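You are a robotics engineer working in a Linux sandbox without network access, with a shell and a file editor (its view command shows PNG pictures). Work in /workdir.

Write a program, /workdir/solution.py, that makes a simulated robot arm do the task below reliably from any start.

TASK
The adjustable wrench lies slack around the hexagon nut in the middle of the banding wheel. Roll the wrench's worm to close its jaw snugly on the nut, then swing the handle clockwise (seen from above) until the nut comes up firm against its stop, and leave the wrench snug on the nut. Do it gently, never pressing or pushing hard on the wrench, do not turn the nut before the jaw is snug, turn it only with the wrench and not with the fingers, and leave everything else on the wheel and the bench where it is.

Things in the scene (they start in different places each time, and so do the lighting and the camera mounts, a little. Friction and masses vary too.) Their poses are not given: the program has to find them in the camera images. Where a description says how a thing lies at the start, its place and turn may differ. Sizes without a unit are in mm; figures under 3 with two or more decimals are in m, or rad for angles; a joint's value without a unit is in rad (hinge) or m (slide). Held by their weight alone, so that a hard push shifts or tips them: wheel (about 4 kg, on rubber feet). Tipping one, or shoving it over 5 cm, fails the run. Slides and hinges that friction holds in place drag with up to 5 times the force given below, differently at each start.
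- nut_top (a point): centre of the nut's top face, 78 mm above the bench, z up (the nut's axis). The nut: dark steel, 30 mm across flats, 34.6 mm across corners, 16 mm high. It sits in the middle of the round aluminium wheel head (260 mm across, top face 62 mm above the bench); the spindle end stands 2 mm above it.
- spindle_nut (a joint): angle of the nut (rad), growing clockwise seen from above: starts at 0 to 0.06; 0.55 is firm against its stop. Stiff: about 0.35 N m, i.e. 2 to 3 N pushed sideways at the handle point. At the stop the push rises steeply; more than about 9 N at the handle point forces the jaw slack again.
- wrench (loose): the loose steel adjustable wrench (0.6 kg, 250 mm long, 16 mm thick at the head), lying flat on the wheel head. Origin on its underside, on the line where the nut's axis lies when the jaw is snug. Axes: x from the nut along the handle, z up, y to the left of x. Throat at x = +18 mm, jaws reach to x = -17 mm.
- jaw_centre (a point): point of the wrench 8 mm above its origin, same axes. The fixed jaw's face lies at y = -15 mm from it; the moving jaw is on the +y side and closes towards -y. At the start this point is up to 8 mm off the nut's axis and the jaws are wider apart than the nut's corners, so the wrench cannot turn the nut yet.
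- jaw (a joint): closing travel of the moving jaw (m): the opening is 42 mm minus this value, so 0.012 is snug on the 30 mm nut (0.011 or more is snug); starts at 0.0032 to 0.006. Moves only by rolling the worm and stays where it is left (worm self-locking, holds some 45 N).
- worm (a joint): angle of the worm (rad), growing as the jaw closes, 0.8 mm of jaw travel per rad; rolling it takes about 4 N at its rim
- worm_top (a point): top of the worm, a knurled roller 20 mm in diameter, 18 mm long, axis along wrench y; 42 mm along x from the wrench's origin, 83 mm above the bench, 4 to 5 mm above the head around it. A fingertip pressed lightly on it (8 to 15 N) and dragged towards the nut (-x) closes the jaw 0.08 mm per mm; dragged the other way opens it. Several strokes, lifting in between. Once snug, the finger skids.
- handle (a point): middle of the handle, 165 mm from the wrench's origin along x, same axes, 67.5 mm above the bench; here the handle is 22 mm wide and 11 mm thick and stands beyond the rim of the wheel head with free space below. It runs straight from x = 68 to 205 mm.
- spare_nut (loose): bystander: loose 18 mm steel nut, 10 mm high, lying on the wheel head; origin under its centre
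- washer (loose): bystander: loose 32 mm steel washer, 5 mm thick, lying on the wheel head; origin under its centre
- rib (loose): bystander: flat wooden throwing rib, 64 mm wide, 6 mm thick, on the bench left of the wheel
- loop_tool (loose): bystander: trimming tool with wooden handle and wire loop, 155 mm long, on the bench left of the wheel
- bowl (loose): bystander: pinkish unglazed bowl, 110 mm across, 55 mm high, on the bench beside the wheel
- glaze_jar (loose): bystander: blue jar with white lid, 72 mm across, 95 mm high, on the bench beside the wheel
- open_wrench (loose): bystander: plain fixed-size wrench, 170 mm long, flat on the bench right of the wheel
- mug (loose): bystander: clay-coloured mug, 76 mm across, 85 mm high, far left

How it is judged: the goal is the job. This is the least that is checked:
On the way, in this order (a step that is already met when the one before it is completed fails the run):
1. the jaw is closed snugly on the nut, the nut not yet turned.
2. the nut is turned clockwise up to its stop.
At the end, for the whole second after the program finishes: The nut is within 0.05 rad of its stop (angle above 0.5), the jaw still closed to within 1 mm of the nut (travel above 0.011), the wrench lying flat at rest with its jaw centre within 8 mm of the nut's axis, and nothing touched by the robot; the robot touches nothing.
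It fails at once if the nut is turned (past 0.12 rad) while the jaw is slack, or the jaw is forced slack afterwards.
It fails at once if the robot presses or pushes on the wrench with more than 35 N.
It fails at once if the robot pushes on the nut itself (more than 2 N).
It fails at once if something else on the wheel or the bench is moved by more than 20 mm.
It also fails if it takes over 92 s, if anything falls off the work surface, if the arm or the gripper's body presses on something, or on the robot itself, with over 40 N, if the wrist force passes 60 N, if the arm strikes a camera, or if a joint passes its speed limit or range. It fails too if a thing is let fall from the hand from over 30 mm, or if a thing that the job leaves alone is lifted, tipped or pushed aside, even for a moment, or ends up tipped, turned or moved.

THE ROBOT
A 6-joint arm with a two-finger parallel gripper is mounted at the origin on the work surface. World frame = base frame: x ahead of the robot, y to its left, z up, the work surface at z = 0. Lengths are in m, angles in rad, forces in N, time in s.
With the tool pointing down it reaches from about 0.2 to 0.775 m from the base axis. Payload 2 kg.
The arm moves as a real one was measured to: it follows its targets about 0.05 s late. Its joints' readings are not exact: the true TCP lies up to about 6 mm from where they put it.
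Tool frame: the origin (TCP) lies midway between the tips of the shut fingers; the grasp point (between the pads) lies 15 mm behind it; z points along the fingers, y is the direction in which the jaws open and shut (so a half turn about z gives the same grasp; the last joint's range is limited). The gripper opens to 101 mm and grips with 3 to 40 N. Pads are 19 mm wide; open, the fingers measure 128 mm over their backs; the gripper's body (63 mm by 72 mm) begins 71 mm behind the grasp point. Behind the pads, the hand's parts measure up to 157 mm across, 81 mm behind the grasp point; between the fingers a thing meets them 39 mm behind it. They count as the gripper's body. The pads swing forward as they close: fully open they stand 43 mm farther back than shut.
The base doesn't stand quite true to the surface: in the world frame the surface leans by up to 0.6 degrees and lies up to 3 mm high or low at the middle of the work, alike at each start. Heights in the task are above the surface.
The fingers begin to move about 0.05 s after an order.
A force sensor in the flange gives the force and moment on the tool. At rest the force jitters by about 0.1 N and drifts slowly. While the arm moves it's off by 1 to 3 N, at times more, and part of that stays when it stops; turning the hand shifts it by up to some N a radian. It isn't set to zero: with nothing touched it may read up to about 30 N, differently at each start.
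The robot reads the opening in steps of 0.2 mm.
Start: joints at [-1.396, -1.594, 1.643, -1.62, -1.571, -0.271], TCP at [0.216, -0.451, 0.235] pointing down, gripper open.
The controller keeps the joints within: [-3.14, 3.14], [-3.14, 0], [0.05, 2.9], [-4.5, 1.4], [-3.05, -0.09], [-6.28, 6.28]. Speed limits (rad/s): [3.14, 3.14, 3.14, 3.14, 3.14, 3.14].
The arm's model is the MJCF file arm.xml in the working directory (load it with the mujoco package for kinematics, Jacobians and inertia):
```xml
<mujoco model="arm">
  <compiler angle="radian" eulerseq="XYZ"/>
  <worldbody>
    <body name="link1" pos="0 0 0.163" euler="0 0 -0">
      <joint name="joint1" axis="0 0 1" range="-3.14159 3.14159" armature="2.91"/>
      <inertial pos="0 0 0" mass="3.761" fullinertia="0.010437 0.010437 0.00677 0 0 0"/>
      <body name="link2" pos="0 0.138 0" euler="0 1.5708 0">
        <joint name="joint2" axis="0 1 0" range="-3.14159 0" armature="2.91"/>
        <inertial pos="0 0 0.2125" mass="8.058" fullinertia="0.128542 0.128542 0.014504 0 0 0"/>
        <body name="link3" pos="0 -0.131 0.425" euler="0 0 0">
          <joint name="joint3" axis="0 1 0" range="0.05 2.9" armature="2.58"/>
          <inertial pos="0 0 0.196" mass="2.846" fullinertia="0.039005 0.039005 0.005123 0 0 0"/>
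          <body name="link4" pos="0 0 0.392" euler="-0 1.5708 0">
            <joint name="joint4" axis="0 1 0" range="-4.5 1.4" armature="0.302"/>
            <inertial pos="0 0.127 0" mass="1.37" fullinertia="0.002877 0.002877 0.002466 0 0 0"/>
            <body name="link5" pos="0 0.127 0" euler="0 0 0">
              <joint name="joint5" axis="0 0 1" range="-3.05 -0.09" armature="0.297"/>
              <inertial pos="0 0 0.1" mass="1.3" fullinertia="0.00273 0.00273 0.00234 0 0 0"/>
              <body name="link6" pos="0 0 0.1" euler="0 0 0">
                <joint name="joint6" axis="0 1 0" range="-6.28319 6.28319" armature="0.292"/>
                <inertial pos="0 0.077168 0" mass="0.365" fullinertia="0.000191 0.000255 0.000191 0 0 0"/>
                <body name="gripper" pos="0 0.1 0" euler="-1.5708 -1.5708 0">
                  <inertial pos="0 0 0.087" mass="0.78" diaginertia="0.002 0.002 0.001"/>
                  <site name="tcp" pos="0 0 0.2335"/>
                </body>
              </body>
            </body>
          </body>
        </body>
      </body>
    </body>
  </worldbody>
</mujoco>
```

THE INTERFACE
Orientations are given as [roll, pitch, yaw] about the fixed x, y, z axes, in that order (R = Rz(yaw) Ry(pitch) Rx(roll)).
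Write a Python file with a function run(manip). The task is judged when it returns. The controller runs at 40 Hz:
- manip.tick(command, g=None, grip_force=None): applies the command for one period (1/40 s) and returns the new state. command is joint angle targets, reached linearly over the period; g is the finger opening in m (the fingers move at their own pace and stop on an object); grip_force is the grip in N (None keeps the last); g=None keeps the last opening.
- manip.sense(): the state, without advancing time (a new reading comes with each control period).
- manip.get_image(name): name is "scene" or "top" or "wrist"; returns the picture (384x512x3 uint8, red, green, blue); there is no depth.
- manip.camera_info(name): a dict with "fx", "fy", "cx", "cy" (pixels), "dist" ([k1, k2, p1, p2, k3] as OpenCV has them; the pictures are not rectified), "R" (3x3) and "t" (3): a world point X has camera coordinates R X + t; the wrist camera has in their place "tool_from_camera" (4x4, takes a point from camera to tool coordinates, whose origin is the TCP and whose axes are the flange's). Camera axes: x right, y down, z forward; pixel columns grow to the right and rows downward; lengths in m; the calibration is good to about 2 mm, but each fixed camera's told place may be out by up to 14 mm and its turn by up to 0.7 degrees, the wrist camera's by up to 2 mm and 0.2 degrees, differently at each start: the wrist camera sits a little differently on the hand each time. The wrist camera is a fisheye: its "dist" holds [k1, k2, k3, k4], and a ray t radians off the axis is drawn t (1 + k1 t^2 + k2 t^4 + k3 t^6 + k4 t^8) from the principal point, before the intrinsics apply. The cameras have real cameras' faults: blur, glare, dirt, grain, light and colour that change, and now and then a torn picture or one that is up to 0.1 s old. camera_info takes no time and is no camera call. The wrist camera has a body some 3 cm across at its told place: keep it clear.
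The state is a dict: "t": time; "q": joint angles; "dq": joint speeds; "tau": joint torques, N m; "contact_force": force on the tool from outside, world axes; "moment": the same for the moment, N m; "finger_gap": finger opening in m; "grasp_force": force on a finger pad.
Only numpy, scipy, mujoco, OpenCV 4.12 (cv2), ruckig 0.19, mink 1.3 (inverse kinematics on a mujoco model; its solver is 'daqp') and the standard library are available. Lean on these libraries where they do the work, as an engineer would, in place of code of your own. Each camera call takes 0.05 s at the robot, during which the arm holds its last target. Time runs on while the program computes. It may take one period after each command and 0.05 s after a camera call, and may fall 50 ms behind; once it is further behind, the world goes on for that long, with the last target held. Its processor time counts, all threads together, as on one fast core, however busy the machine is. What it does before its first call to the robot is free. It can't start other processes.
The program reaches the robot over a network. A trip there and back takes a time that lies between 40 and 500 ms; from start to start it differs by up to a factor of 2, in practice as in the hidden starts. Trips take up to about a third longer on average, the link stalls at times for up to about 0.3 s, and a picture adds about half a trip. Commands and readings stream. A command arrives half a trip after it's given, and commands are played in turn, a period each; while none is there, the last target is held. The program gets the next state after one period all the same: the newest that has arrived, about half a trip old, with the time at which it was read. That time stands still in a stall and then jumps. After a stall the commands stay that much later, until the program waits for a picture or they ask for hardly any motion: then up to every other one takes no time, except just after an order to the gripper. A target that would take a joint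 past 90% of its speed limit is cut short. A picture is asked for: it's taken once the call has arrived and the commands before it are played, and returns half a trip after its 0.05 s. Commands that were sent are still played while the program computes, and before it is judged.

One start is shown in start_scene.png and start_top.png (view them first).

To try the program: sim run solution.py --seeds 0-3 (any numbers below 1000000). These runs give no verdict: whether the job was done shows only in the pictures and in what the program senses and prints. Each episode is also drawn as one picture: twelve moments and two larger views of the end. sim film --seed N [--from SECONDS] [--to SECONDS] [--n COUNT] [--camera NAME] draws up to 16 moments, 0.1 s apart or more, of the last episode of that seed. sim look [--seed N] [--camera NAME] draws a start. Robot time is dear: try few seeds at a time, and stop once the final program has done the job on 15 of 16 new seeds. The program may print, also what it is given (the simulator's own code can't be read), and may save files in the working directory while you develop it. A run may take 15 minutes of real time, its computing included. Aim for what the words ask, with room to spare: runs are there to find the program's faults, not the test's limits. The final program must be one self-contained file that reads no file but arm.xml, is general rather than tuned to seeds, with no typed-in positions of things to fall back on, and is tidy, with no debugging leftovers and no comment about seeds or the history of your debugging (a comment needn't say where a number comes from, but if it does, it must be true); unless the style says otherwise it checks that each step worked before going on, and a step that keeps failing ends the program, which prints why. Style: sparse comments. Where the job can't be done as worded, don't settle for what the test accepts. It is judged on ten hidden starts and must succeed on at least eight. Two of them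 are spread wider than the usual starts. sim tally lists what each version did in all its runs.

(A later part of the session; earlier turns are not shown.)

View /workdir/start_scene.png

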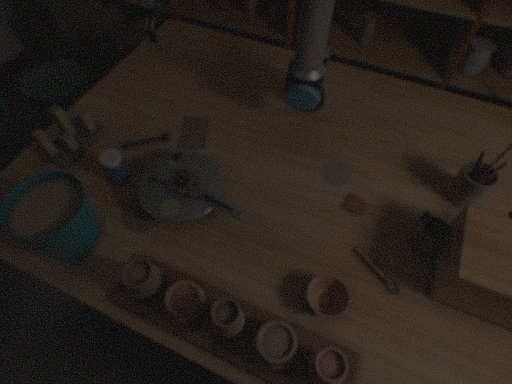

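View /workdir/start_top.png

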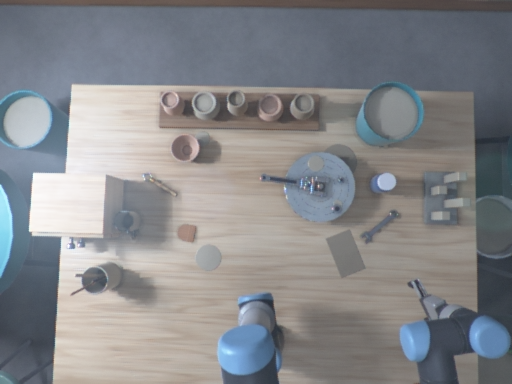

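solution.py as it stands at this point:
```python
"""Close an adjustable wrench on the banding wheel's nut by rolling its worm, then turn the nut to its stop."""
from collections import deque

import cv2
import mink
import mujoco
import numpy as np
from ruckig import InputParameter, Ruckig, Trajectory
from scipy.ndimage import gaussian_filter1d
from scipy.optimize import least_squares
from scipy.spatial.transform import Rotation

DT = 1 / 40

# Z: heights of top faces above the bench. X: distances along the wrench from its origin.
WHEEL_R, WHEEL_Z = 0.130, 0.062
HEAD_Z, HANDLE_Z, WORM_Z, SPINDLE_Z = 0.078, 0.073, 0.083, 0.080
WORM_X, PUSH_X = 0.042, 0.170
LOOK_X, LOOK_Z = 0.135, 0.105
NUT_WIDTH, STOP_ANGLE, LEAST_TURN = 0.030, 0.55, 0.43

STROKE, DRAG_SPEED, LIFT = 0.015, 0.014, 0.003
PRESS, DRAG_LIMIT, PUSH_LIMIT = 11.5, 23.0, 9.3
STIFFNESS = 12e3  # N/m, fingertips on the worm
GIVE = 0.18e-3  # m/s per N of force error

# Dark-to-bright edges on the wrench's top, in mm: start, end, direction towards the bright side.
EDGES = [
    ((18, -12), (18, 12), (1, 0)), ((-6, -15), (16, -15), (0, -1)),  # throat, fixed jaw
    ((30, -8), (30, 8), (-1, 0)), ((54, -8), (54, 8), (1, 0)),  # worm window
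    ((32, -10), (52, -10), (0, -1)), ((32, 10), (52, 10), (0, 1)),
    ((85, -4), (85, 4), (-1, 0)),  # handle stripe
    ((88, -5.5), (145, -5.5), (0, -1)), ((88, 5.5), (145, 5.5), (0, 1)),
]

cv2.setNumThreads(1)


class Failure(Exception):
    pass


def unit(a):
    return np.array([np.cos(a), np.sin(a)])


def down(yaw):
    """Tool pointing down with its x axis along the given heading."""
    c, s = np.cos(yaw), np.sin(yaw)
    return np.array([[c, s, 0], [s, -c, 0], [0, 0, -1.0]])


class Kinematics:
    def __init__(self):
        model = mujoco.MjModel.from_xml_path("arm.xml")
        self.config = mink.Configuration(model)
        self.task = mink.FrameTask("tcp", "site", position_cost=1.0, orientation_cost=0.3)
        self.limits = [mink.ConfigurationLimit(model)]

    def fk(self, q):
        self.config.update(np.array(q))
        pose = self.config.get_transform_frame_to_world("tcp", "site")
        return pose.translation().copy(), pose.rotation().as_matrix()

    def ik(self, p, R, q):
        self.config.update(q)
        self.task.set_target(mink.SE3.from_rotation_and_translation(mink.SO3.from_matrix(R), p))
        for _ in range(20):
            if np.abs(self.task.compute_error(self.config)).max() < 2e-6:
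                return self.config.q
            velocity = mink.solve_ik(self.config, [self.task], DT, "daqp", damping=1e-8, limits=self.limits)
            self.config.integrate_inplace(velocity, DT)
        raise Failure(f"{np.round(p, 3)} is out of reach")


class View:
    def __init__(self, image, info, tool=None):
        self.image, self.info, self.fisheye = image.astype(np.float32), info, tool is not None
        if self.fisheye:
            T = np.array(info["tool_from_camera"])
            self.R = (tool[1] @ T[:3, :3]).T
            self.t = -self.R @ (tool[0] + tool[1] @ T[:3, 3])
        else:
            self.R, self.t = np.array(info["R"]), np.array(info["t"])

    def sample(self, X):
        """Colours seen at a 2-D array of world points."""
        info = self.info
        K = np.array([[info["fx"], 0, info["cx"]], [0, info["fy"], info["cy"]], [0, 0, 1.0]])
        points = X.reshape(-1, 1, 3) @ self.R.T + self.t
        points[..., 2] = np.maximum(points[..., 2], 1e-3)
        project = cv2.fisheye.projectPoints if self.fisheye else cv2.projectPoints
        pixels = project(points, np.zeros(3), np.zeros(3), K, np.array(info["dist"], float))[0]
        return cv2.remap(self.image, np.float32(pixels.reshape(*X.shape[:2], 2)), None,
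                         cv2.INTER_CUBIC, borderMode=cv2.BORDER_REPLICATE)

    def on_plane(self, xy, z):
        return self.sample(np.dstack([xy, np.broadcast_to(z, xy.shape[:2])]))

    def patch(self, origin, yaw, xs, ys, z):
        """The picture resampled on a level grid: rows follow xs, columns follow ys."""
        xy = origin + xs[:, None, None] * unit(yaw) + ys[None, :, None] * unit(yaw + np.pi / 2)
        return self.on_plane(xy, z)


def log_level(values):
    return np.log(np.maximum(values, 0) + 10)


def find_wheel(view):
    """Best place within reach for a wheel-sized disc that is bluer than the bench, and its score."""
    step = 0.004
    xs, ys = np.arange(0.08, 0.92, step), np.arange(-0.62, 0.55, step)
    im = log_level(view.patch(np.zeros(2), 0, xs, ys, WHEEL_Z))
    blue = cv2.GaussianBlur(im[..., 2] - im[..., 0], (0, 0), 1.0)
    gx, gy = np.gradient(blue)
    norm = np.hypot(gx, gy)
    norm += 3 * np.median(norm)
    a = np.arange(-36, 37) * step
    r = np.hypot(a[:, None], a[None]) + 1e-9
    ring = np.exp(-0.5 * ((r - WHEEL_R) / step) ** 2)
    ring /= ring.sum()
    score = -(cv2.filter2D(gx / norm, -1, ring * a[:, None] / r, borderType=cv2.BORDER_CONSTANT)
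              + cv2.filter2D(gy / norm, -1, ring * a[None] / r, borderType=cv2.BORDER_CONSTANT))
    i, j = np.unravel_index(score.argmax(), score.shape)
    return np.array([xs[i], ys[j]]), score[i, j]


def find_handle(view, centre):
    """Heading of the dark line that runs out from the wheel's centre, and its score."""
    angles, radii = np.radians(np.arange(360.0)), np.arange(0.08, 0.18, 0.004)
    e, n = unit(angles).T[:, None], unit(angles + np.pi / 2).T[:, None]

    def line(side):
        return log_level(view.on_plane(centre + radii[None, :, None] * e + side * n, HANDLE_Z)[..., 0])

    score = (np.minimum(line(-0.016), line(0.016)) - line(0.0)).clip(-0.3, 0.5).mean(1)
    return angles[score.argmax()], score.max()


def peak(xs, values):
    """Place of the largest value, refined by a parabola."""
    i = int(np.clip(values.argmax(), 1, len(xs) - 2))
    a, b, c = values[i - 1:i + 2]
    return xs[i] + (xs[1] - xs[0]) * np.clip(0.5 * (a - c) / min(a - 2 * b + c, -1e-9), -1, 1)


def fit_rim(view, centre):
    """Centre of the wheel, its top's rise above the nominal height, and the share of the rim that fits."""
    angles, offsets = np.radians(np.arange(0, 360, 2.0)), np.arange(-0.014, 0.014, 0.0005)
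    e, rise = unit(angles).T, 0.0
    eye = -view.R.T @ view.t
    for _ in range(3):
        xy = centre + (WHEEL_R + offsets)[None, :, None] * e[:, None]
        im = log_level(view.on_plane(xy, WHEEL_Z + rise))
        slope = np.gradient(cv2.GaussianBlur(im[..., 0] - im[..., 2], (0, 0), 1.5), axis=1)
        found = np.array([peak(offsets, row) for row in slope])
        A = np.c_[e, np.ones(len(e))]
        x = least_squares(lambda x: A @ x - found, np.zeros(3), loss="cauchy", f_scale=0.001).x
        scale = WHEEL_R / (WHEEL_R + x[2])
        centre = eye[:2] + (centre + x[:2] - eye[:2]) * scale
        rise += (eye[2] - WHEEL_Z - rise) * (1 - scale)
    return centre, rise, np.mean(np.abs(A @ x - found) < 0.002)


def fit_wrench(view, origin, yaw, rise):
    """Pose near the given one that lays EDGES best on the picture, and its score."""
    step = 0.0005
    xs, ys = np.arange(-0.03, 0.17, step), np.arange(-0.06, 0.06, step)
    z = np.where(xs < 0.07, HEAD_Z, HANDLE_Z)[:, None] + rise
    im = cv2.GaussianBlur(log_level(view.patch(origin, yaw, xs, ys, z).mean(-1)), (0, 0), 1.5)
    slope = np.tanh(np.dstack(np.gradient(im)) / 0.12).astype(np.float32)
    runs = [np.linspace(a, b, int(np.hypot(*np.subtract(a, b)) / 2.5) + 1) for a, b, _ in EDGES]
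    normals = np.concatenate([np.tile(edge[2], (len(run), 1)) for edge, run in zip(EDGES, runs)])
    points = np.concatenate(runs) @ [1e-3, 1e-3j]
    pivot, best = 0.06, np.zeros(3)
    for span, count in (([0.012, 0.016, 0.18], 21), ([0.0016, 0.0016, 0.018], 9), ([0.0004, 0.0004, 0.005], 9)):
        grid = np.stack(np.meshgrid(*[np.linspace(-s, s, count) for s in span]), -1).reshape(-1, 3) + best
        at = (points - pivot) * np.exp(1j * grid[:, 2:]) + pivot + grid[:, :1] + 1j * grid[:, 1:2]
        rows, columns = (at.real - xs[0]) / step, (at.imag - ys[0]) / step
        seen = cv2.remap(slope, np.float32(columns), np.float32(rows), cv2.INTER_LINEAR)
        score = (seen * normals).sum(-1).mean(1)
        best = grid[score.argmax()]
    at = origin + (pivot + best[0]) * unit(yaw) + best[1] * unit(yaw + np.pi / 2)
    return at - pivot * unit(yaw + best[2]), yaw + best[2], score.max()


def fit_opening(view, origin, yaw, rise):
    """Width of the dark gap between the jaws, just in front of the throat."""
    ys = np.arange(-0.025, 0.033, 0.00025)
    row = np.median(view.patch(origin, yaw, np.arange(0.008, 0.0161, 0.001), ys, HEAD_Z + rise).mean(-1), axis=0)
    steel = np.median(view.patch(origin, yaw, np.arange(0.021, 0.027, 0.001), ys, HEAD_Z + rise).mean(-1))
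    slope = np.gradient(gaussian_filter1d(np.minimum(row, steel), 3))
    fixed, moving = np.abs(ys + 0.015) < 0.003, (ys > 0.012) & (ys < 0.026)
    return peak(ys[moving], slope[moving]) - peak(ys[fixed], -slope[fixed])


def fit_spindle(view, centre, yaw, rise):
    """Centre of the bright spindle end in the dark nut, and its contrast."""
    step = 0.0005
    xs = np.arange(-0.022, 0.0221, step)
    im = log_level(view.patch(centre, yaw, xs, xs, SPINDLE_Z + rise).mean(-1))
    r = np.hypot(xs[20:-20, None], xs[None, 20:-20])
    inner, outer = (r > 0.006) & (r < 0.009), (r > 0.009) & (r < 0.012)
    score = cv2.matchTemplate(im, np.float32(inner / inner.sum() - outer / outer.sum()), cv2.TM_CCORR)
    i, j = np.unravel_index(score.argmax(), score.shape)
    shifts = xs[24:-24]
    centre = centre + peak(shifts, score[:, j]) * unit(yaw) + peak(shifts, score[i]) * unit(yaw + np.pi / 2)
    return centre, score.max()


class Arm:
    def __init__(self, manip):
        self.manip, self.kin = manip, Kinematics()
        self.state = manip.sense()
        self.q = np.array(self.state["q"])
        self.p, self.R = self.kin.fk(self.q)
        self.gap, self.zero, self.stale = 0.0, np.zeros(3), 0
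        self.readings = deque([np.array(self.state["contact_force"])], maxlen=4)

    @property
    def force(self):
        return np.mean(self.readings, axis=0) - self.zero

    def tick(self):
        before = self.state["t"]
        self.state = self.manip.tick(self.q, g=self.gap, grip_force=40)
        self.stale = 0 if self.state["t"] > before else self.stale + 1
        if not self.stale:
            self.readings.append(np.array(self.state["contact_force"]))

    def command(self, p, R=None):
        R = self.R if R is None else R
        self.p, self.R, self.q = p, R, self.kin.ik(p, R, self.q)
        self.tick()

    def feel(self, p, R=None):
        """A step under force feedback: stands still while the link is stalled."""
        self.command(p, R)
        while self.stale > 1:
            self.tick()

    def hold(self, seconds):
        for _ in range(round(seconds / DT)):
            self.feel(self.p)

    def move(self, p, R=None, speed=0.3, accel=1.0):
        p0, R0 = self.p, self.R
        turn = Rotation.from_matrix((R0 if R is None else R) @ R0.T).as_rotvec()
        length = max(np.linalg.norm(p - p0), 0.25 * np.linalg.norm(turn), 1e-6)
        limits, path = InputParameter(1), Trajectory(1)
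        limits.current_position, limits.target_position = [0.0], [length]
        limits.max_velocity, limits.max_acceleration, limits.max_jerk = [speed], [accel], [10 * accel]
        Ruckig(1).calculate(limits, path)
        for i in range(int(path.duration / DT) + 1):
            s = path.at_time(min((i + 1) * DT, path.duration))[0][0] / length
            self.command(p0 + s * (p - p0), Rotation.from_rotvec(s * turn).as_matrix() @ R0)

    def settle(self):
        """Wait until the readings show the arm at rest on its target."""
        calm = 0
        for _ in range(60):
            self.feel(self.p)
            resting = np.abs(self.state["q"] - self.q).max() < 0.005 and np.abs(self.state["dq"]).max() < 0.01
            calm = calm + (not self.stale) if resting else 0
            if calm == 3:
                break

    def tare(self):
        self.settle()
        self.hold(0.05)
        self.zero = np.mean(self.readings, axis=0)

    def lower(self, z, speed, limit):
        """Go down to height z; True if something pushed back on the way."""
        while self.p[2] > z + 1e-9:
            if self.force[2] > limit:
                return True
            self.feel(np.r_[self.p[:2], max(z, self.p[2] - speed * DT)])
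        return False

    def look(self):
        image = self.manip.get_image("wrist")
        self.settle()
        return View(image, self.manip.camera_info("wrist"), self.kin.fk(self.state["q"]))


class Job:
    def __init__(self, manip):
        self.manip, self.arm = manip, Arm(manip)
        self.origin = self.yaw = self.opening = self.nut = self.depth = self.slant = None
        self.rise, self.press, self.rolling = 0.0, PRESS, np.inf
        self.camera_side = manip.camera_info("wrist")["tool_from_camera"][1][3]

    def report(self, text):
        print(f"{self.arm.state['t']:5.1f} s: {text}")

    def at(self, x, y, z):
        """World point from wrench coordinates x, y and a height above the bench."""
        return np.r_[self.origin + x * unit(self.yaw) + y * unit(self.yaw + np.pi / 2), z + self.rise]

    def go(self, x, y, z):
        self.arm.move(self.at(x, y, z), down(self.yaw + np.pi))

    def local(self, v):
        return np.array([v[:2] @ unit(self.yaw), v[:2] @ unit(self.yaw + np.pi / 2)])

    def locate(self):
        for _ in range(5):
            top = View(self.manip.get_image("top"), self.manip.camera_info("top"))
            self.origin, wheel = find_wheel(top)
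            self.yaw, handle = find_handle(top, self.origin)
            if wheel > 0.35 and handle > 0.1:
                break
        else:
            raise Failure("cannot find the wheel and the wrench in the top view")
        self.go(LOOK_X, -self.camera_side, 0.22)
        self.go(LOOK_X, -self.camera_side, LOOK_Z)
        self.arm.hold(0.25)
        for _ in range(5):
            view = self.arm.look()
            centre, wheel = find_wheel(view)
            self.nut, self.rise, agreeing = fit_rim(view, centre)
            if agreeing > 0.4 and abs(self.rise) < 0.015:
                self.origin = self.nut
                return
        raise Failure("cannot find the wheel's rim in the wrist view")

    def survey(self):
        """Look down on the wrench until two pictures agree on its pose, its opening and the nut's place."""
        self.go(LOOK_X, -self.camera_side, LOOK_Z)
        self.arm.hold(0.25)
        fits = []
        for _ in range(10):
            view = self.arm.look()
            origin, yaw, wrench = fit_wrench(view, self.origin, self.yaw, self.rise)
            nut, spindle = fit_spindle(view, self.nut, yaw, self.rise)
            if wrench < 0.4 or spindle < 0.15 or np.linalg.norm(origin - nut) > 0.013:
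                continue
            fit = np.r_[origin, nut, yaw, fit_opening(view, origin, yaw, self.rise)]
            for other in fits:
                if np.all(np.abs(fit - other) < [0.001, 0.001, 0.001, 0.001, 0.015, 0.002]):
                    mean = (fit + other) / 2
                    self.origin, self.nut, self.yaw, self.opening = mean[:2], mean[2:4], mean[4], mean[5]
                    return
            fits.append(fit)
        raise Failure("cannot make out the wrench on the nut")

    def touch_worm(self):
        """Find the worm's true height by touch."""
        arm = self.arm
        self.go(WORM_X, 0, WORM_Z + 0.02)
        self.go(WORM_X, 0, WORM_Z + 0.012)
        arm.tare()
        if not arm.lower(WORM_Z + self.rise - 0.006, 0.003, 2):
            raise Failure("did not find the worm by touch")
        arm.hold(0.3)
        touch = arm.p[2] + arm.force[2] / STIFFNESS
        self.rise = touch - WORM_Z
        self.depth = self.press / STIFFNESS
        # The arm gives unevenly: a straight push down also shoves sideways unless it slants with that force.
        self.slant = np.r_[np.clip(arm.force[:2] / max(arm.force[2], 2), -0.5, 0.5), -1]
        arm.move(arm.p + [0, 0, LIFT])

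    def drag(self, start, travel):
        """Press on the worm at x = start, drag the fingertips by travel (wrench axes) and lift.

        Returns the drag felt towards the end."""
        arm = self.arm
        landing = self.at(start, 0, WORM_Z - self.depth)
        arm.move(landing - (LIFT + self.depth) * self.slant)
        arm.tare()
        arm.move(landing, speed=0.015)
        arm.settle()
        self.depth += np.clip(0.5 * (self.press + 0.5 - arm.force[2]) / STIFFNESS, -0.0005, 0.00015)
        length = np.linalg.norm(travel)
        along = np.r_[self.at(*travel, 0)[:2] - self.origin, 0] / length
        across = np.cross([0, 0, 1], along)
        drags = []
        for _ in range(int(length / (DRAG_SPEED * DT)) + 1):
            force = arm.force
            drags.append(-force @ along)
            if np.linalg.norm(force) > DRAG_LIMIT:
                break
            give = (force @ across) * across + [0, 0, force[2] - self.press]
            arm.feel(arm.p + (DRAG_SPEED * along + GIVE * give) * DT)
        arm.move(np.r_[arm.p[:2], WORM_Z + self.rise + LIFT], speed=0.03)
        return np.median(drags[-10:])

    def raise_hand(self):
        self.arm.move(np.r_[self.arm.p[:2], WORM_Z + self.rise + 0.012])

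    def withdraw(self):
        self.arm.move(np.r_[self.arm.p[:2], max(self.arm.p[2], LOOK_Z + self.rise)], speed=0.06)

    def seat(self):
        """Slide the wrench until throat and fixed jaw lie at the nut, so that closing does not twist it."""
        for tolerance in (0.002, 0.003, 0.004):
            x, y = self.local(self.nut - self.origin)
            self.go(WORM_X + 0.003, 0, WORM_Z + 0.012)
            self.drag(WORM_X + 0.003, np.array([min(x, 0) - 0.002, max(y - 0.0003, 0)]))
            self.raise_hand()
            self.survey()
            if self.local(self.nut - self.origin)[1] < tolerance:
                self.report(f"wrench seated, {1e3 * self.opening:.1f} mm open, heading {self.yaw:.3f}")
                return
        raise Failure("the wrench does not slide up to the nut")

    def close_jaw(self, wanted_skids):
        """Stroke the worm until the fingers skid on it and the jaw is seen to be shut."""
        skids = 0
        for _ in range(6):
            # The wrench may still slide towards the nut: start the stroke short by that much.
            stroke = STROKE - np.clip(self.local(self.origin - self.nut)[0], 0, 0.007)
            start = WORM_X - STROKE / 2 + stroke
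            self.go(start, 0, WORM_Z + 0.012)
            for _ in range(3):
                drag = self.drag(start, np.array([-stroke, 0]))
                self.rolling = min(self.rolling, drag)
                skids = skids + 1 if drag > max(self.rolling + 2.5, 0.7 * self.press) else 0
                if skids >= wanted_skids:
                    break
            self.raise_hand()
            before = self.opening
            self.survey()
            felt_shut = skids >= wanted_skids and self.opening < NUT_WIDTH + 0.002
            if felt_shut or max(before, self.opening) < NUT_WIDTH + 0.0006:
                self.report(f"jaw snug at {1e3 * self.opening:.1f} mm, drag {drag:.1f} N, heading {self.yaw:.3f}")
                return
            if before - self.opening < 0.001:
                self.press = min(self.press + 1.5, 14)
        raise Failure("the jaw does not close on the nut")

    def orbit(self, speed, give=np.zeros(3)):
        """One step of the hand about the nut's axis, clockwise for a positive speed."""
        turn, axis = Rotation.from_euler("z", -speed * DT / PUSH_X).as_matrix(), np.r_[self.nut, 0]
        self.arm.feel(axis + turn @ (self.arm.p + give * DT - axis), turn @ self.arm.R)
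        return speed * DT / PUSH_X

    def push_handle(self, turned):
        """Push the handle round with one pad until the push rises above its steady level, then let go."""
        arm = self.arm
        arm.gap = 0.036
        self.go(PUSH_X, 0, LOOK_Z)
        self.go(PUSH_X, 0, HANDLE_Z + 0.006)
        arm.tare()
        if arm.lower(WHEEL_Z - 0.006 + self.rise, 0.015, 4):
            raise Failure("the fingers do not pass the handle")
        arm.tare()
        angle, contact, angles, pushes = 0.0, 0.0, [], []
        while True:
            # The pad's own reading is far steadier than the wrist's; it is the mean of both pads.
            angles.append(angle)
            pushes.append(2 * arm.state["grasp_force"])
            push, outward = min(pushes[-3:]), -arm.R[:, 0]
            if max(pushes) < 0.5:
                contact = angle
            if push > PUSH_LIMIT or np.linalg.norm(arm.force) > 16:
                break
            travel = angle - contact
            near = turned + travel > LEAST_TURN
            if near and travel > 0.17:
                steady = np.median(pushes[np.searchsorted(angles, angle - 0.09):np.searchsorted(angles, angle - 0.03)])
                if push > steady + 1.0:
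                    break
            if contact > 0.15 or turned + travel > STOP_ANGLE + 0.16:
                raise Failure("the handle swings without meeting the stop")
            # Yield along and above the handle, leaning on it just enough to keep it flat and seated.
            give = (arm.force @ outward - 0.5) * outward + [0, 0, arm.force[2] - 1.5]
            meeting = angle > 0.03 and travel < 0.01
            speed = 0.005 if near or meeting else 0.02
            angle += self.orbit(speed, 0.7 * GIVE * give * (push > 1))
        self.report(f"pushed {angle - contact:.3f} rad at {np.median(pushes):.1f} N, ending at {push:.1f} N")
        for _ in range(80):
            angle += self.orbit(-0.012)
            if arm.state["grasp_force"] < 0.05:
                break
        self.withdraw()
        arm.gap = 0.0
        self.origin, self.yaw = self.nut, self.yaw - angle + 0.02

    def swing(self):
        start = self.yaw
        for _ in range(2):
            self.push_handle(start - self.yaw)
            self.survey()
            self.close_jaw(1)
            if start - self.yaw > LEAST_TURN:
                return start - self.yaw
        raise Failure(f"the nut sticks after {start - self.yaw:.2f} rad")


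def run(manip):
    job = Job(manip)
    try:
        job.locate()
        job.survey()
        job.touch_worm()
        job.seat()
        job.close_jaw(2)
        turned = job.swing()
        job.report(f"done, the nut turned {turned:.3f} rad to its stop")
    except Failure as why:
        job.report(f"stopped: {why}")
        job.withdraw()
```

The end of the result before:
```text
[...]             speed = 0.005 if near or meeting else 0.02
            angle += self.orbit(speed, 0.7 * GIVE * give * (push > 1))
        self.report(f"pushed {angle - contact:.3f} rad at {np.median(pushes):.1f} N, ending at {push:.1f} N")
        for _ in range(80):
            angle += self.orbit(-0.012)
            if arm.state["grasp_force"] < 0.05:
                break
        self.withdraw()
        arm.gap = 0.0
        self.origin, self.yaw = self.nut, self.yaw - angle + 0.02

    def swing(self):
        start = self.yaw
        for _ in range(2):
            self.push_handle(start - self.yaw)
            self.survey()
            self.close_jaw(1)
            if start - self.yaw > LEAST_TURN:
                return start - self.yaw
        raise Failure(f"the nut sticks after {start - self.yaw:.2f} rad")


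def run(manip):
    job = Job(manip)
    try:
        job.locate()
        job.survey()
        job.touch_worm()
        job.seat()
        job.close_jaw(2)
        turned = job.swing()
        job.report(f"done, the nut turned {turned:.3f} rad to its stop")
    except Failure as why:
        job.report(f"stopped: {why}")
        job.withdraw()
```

```bash
cd /workdir; python - <<'E'
s=open('solution.py').read()
def rep(a,b):
    global s
    assert a in s,a
    s=s.replace(a,b)
rep("-self.camera_side, 0.22)","-self.camera_side, 0.17)")
rep("            centre, wheel = find_wheel(view)","            centre, _ = find_wheel(view)")
rep("3 * np.median(norm)","3 * np.median(norm) + 1e-6")
rep('''    def tick(self):''','''    @property
    def pad_force(self):
        """Load on the pads together (the reading is their mean); unlike the wrist's it does not drift."""
        return 2 * self.state["grasp_force"]

    def tick(self):''')
rep("            if self.force[2] > limit:","            if self.pad_force > limit or self.force[2] > limit + 3:")
rep("0.003, 2):","0.003, 3):")
rep("self.rise, 0.015, 4):","self.rise, 0.01, 3):")
rep("            # The pad's own reading is far steadier than the wrist's; it is the mean of both pads.\n","")
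rep('pushes.append(2 * arm.state["grasp_force"])','pushes.append(arm.pad_force)')
rep('arm.state["grasp_force"] < 0.05','arm.pad_force < 0.1')
open('solution.py','w').write(s)
E
sim run solution.py --seeds 100-103
```

```text
seed 100: ran (66.61 s, 0.88 s of it while the program computed)
  peaks (forces smoothed over 0.04 s; joint_speed as a share of its limit): {'wrist_N': 15.15, 'joint_speed': 0.36}
  printed:
     14.7 s: wrench seated, 37.8 mm open, heading 0.976
     44.1 s: jaw snug at 29.2 mm, drag 11.6 N, heading 0.935
     57.5 s: pushed 0.587 rad at 5.3 N, ending at 6.3 N
     65.2 s: jaw snug at 27.8 mm, drag 10.1 N, heading 0.395
     65.2 s: done, the nut turned 0.540 rad to its stop
seed 101: ran (66.45 s, 0.86 s of it while the program computed)
  peaks (forces smoothed over 0.04 s; joint_speed as a share of its limit): {'wrist_N': 17.31, 'joint_speed': 0.31}
  printed:
     14.2 s: wrench seated, 37.7 mm open, heading 1.374
     43.6 s: jaw snug at 29.9 mm, drag 11.2 N, heading 1.338
     56.8 s: pushed 0.579 rad at 6.3 N, ending at 7.2 N
     65.1 s: jaw snug at 29.8 mm, drag 10.2 N, heading 0.835
     65.1 s: done, the nut turned 0.503 rad to its stop
seed 102: ran (63.71 s, 0.97 s of it while the program computed)
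  peaks (forces smoothed over 0.04 s; joint_speed as a share of its limit): {'wrist_N': 15.46, 'joint_speed': 0.34}
  printed:
     13.0 s: wrench seated, 38.3 mm open, heading 1.349
     42.3 s: jaw snug at 30.3 mm, drag 10.8 N, heading 1.309
     54.5 s: pushed 0.554 rad at 4.5 N, ending at 5.4 N
     62.3 s: jaw snug at 29.9 mm, drag 10.0 N, heading 0.797
     62.3 s: done, the nut turned 0.512 rad to its stop
seed 103: ran (68.13 s, 0.88 s of it while the program computed)
  peaks (forces smoothed over 0.04 s; joint_speed as a share of its limit): {'wrist_N': 15.47, 'joint_speed': 0.35}
  printed:
     14.2 s: wrench seated, 39.2 mm open, heading 1.299
     44.4 s: jaw snug at 29.4 mm, drag 11.2 N, heading 1.284
     58.4 s: pushed 0.590 rad at 6.5 N, ending at 7.5 N
     66.8 s: jaw snug at 30.1 mm, drag 10.2 N, heading 0.766
     66.8 s: done, the nut turned 0.519 rad to its stop
seed 100 drawn, picture: /workdir/pics/film_18_100.png
seed 101 drawn, picture: /workdir/pics/film_18_101.png
seed 102 drawn, picture: /workdir/pics/film_18_102.png
seed 103 drawn, picture: /workdir/pics/film_18_103.png
4 run
```

View /workdir/pics/film_18_100.png

```bash
cd /workdir; sim run solution.py --seeds 104-109
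```

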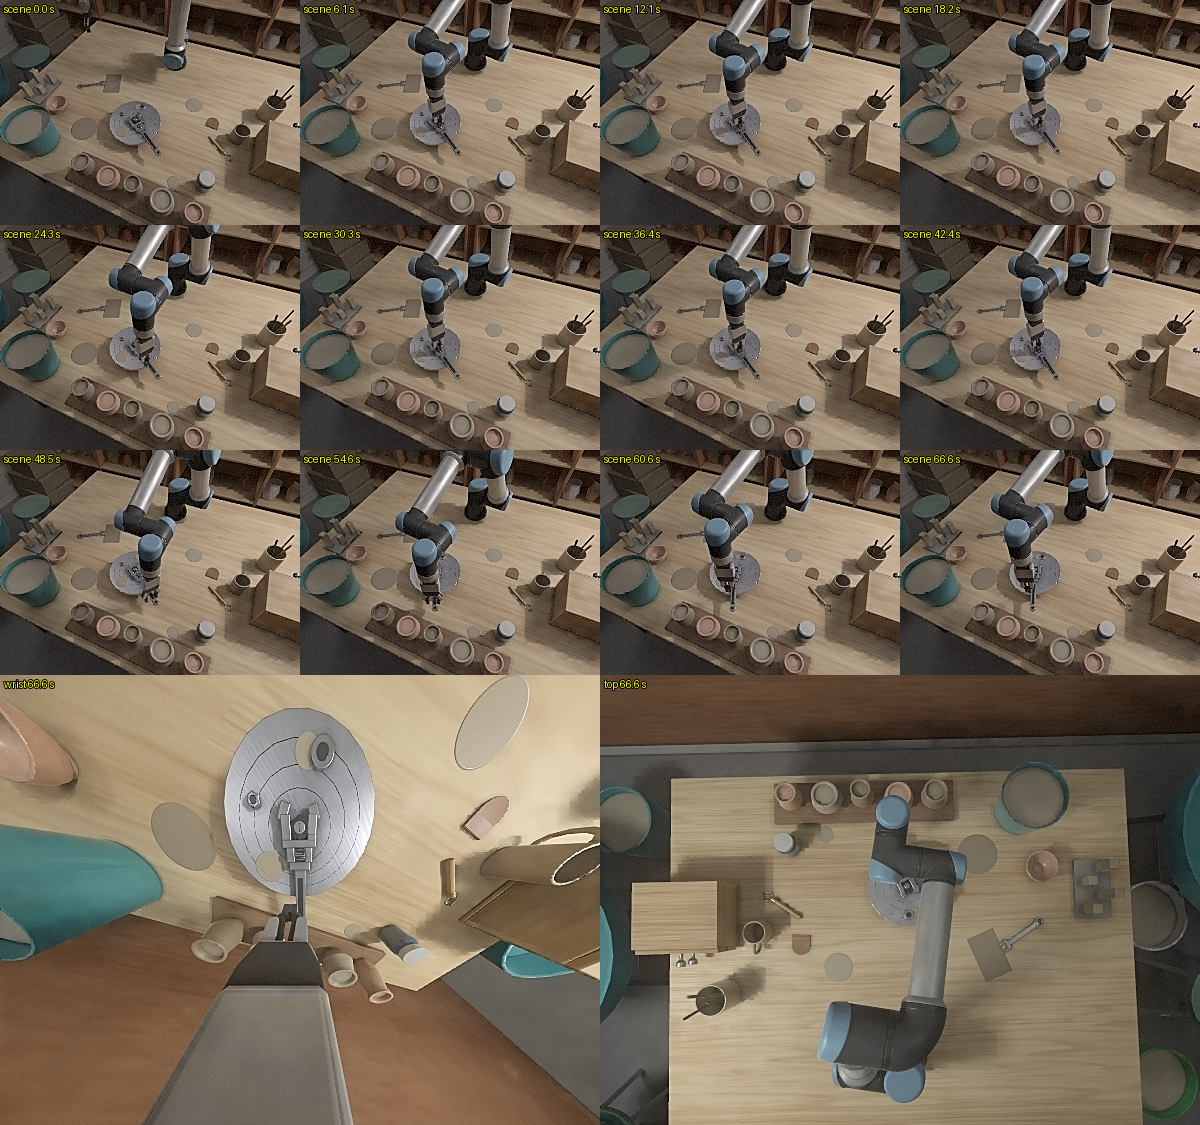

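```text
seed 104: ran (59.85 s, 0.91 s of it while the program computed)
  peaks (forces smoothed over 0.04 s; joint_speed as a share of its limit): {'wrist_N': 15.64, 'joint_speed': 0.37}
  printed:
     14.3 s: wrench seated, 37.8 mm open, heading 1.138
     38.6 s: jaw snug at 30.0 mm, drag 11.1 N, heading 1.127
     51.0 s: pushed 0.556 rad at 4.0 N, ending at 5.0 N
     58.5 s: jaw snug at 30.0 mm, drag 10.1 N, heading 0.596
     58.5 s: done, the nut turned 0.531 rad to its stop
seed 105: ran (67.5 s, 0.91 s of it while the program computed)
  peaks (forces smoothed over 0.04 s; joint_speed as a share of its limit): {'wrist_N': 16.04, 'joint_speed': 0.3}
  printed:
     14.4 s: wrench seated, 38.8 mm open, heading 1.439
     44.1 s: jaw snug at 30.4 mm, drag 12.4 N, heading 1.436
     58.2 s: pushed 0.594 rad at 6.8 N, ending at 7.7 N
     66.1 s: jaw snug at 30.0 mm, drag 10.3 N, heading 0.887
     66.1 s: done, the nut turned 0.549 rad to its stop
seed 106: ran (65.32 s, 0.91 s of it while the program computed)
  peaks (forces smoothed over 0.04 s; joint_speed as a share of its limit): {'wrist_N': 19.31, 'joint_speed': 0.37}
  printed:
     13.6 s: wrench seated, 35.9 mm open, heading 1.225
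     42.8 s: jaw snug at 28.4 mm, drag 12.8 N, heading 1.240
     56.1 s: pushed 0.586 rad at 6.6 N, ending at 7.5 N
     64.0 s: jaw snug at 29.8 mm, drag 11.2 N, heading 0.695
     64.0 s: done, the nut turned 0.545 rad to its stop
seed 107: ran (61.29 s, 0.92 s of it while the program computed)
  peaks (forces smoothed over 0.04 s; joint_speed as a share of its limit): {'wrist_N': 20.97, 'joint_speed': 0.31}
  printed:
     13.8 s: wrench seated, 37.6 mm open, heading 1.582
     38.0 s: jaw snug at 30.6 mm, drag 11.8 N, heading 1.571
     52.2 s: pushed 0.610 rad at 5.6 N, ending at 6.6 N
     59.9 s: jaw snug at 28.9 mm, drag 10.8 N, heading 1.001
     59.9 s: done, the nut turned 0.570 rad to its stop
seed 108: ran (63.33 s, 0.92 s of it while the program computed)
  peaks (forces smoothed over 0.04 s; joint_speed as a share of its limit): {'wrist_N': 15.77, 'joint_speed': 0.33}
  printed:
     14.0 s: wrench seated, 36.6 mm open, heading 1.497
     41.0 s: jaw snug at 29.2 mm, drag 11.3 N, heading 1.466
     54.2 s: pushed 0.579 rad at 4.3 N, ending at 5.3 N
     62.0 s: jaw snug at 30.5 mm, drag 10.4 N, heading 0.917
     62.0 s: done, the nut turned 0.549 rad to its stop
seed 109: ran (57.58 s, 0.78 s of it while the program computed)
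  peaks (forces smoothed over 0.04 s; joint_speed as a share of its limit): {'wrist_N': 15.13, 'joint_speed': 0.3}
  printed:
     15.4 s: wrench seated, 34.2 mm open, heading 1.459
     34.9 s: jaw snug at 28.4 mm, drag 10.5 N, heading 1.441
     48.3 s: pushed 0.573 rad at 4.6 N, ending at 5.6 N
     56.2 s: jaw snug at 30.4 mm, drag 9.5 N, heading 0.913
     56.2 s: done, the nut turned 0.528 rad to its stop
seed 104 drawn, picture: /workdir/pics/film_24_104.png
seed 105 drawn, picture: /workdir/pics/film_24_105.png
seed 106 drawn, picture: /workdir/pics/film_24_106.png
seed 107 drawn, picture: /workdir/pics/film_24_107.png
seed 108 drawn, picture: /workdir/pics/film_24_108.png
seed 109 drawn, picture: /workdir/pics/film_24_109.png
6 run
```

```bash
cd /workdir; sim run solution.py --seeds 110-115 | tee last.txt; sim tally; python -c "
import cv2,glob,numpy as np
P=[]
for s in range(100,116):
    im=cv2.imread(sorted(glob.glob(f'pics/film_*_{s}.png'))[-1]); P.append(cv2.resize(im[700:930,205:395],None,fx=1.25,fy=1.25,interpolation=cv2.INTER_CUBIC))
cv2.imwrite('m.png',np.vstack([np.hstack(P[:8]),np.hstack(P[8:])]))
Q=[]
for s in range(100,116):
    im=cv2.imread(sorted(glob.glob(f'pics/film_*_{s}.png'))[-1]); a=im[:225,:300].mean(-1);b=im[450:675,900:].mean(-1); Q.append(cv2.resize(np.dstack([a,a,b]).astype(np.uint8),None,fx=1.5,fy=1.5))
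cv2.imwrite('n.png',np.vstack([np.hstack(Q[i:i+4]) for i in range(0,16,4)]))"
```

View /workdir/m.png

View /workdir/n.png

```text
seed 110: ran (64.69 s, 0.96 s of it while the program computed)
  peaks (forces smoothed over 0.04 s; joint_speed as a share of its limit): {'wrist_N': 17.35, 'joint_speed': 0.29}
  printed:
     14.5 s: wrench seated, 37.8 mm open, heading 1.570
     41.7 s: jaw snug at 30.1 mm, drag 11.8 N, heading 1.564
     55.6 s: pushed 0.602 rad at 4.8 N, ending at 5.9 N
     63.3 s: jaw snug at 29.7 mm, drag 10.2 N, heading 1.007
     63.3 s: done, the nut turned 0.557 rad to its stop
seed 111: ran (67.48 s, 0.88 s of it while the program computed)
  peaks (forces smoothed over 0.04 s; joint_speed as a share of its limit): {'wrist_N': 15.79, 'joint_speed': 0.39}
  printed:
     13.8 s: wrench seated, 39.3 mm open, heading 1.110
     43.2 s: jaw snug at 30.0 mm, drag 11.2 N, heading 1.085
     57.9 s: pushed 0.618 rad at 6.5 N, ending at 7.5 N
     66.1 s: jaw snug at 29.7 mm, drag 9.7 N, heading 0.528
     66.1 s: done, the nut turned 0.558 rad to its stop
seed 112: ran (64.72 s, 0.96 s of it while the program computed)
  peaks (forces smoothed over 0.04 s; joint_speed as a share of its limit): {'wrist_N': 20.81, 'joint_speed': 0.31}
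  printed:
     13.9 s: wrench seated, 37.2 mm open, heading 1.612
     41.0 s: jaw snug at 29.3 mm, drag 10.6 N, heading 1.623
     55.3 s: pushed 0.603 rad at 6.5 N, ending at 7.6 N
     63.3 s: jaw snug at 30.4 mm, drag 10.3 N, heading 1.076
     63.3 s: done, the nut turned 0.548 rad to its stop
seed 113: ran (60.42 s, 0.94 s of it while the program computed)
  peaks (forces smoothed over 0.04 s; joint_speed as a share of its limit): {'wrist_N': 21.64, 'joint_speed': 0.34}
  printed:
     13.7 s: wrench seated, 36.7 mm open, heading 1.375
     37.8 s: jaw snug at 29.3 mm, drag 12.6 N, heading 1.415
     51.5 s: pushed 0.592 rad at 5.7 N, ending at 6.7 N
     59.0 s: jaw snug at 29.3 mm, drag 12.0 N, heading 0.843
     59.0 s: done, the nut turned 0.572 rad to its stop
seed 114: ran (65.76 s, 0.84 s of it while the program computed)
  peaks (forces smoothed over 0.04 s; joint_speed as a share of its limit): {'wrist_N': 22.17, 'joint_speed': 0.29}
  printed:
     13.9 s: wrench seated, 38.1 mm open, heading 1.657
     43.1 s: jaw snug at 29.5 mm, drag 12.1 N, heading 1.631
     56.5 s: pushed 0.582 rad at 6.5 N, ending at 7.5 N
     64.4 s: jaw snug at 29.6 mm, drag 11.2 N, heading 1.105
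     64.4 s: done, the nut turned 0.527 rad to its stop
seed 115: ran (64.43 s, 0.87 s of it while the program computed)
  peaks (forces smoothed over 0.04 s; joint_speed as a share of its limit): {'wrist_N': 21.15, 'joint_speed': 0.25}
  printed:
     14.4 s: wrench seated, 35.3 mm open, heading 1.811
     41.4 s: jaw snug at 28.0 mm, drag 13.1 N, heading 1.824
     55.2 s: pushed 0.599 rad at 6.5 N, ending at 7.5 N
     63.0 s: jaw snug at 29.6 mm, drag 11.9 N, heading 1.271
     63.0 s: done, the nut turned 0.553 rad to its stop
seed 110 drawn, picture: /workdir/pics/film_30_110.png
seed 111 drawn, picture: /workdir/pics/film_30_111.png
seed 112 drawn, picture: /workdir/pics/film_30_112.png
seed 113 drawn, picture: /workdir/pics/film_30_113.png
seed 114 drawn, picture: /workdir/pics/film_30_114.png
seed 115 drawn, picture: /workdir/pics/film_30_115.png
6 run
version 1, probe.py: 1 runs, on seeds 1; peak wrist force 0 N, highest fall 0 mm, largest shift of a thing to be left alone 0 mm
version 2, x.py: 2 runs, on seeds 1-2; peak wrist force 1 N, highest fall 0 mm, largest shift of a thing to be left alone 0 mm
version 3, x.py: 1 runs, on seeds 1; peak wrist force 30 N, highest fall 0 mm, largest shift of a thing to be left alone 0 mm
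version 4, x.py: 2 runs, on seeds 2-3; peak wrist force 24 N, highest fall 0 mm, largest shift of a thing to be left alone 0 mm
version 5, x.py: 2 runs, on seeds 4-5; peak wrist force 16 N, highest fall 0 mm, largest shift of a thing to be left alone 0 mm
version 6, x.py: 3 runs, on seeds 6-8; peak wrist force 18 N, highest fall 0 mm, largest shift of a thing to be left alone 0 mm
version 7, x.py: 3 runs, on seeds 9-11; peak wrist force 21 N, highest fall 0 mm, largest shift of a thing to be left alone 0 mm
version 8, solution.py as it stands: 16 runs, on seeds 100-115; peak wrist force 22 N, highest fall 0 mm, largest shift of a thing to be left alone 0 mm
```

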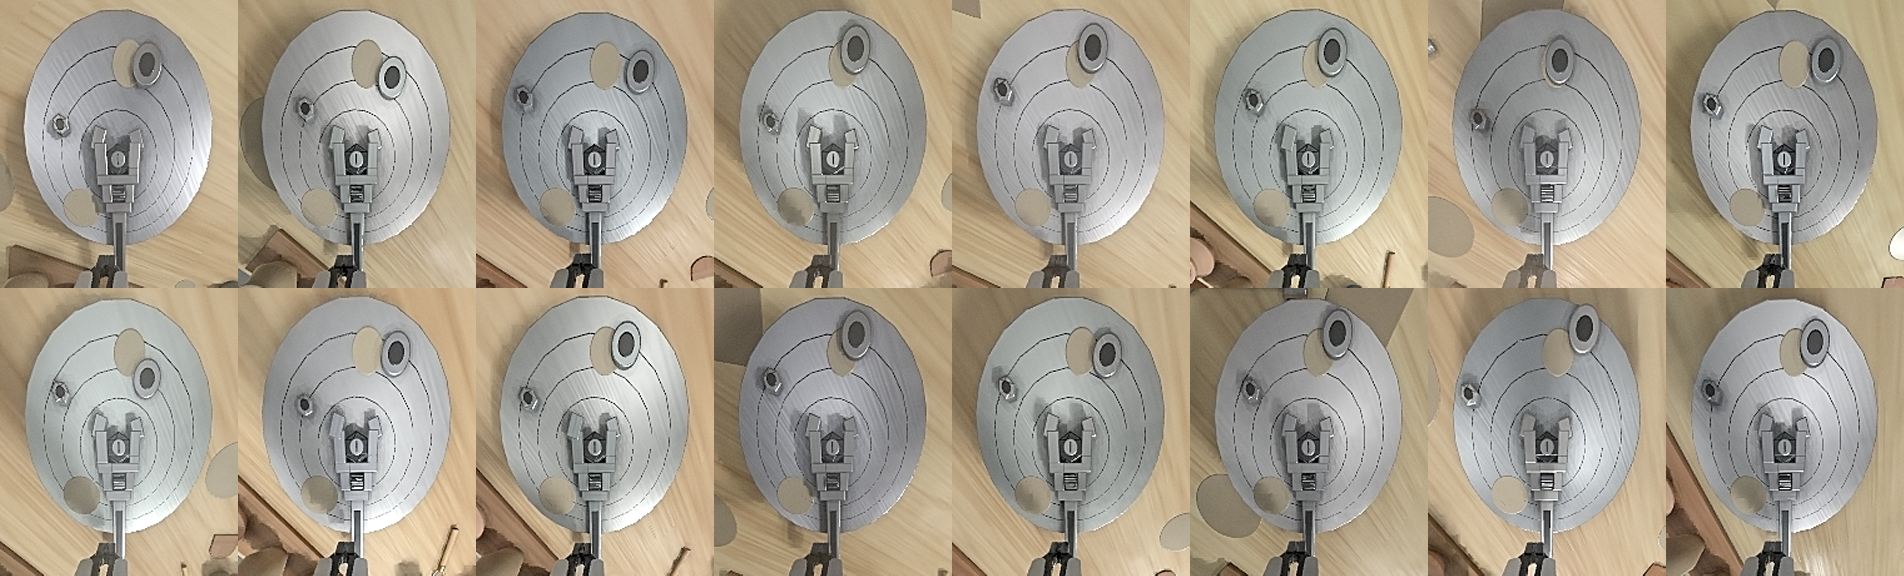

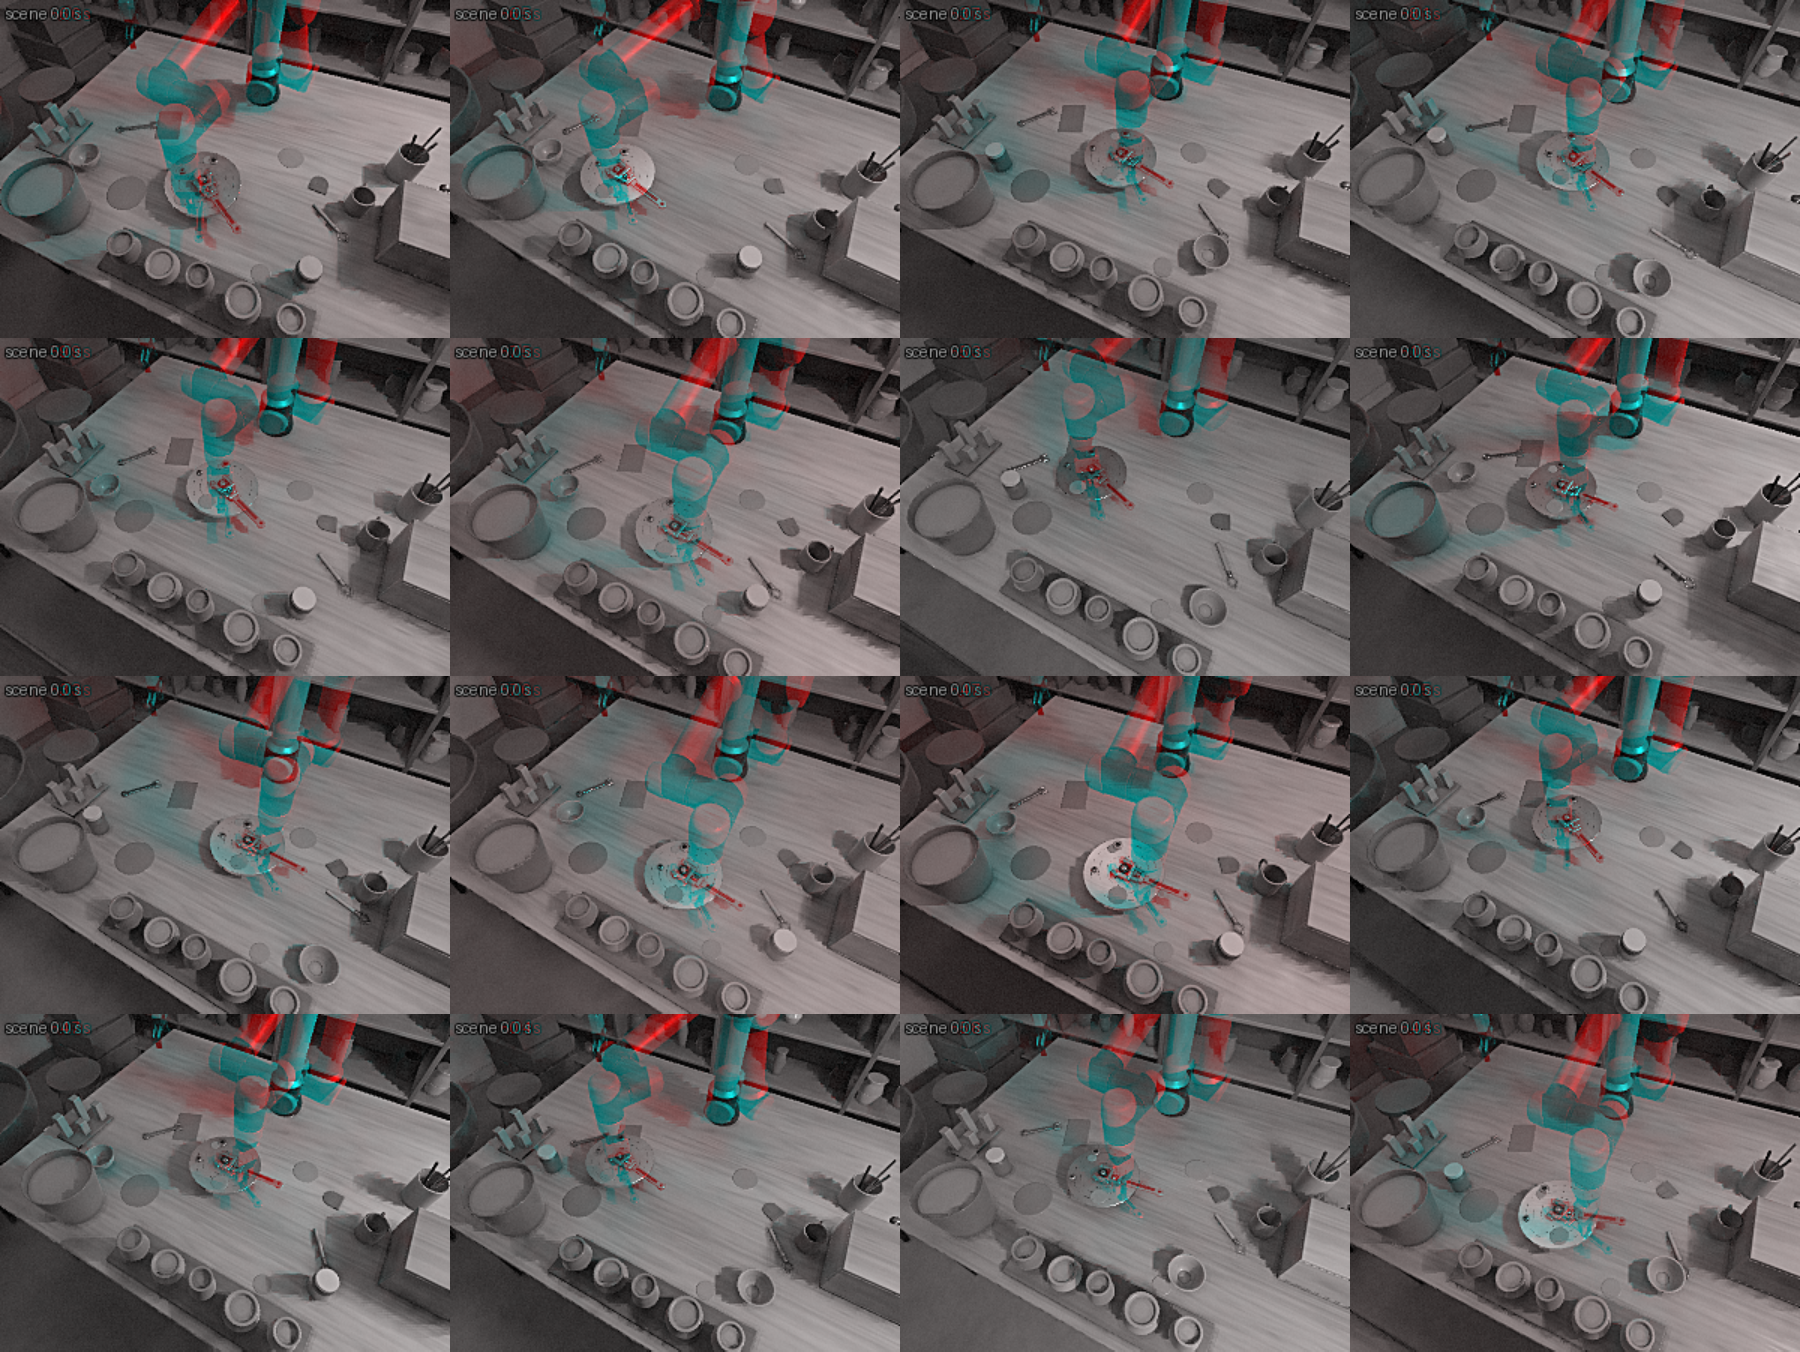

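```bash
cd /workdir; mkdir -p dev; mv base.py vis.py arm.py job.py dbg.py e1.py e2.py x.py t.py tools.py pl.py ps.py probe.py m.png n.png looks.txt last.txt d dev/; rm -rf __pycache__; ls; sim tally | tail -1
```

```text
arm.xml
dev
pics
solution.py
start_scene.png
start_top.png
version 8, solution.py as it stands: 16 runs, on seeds 100-115; peak wrist force 22 N, highest fall 0 mm, largest shift of a thing to be left alone 0 mm
```

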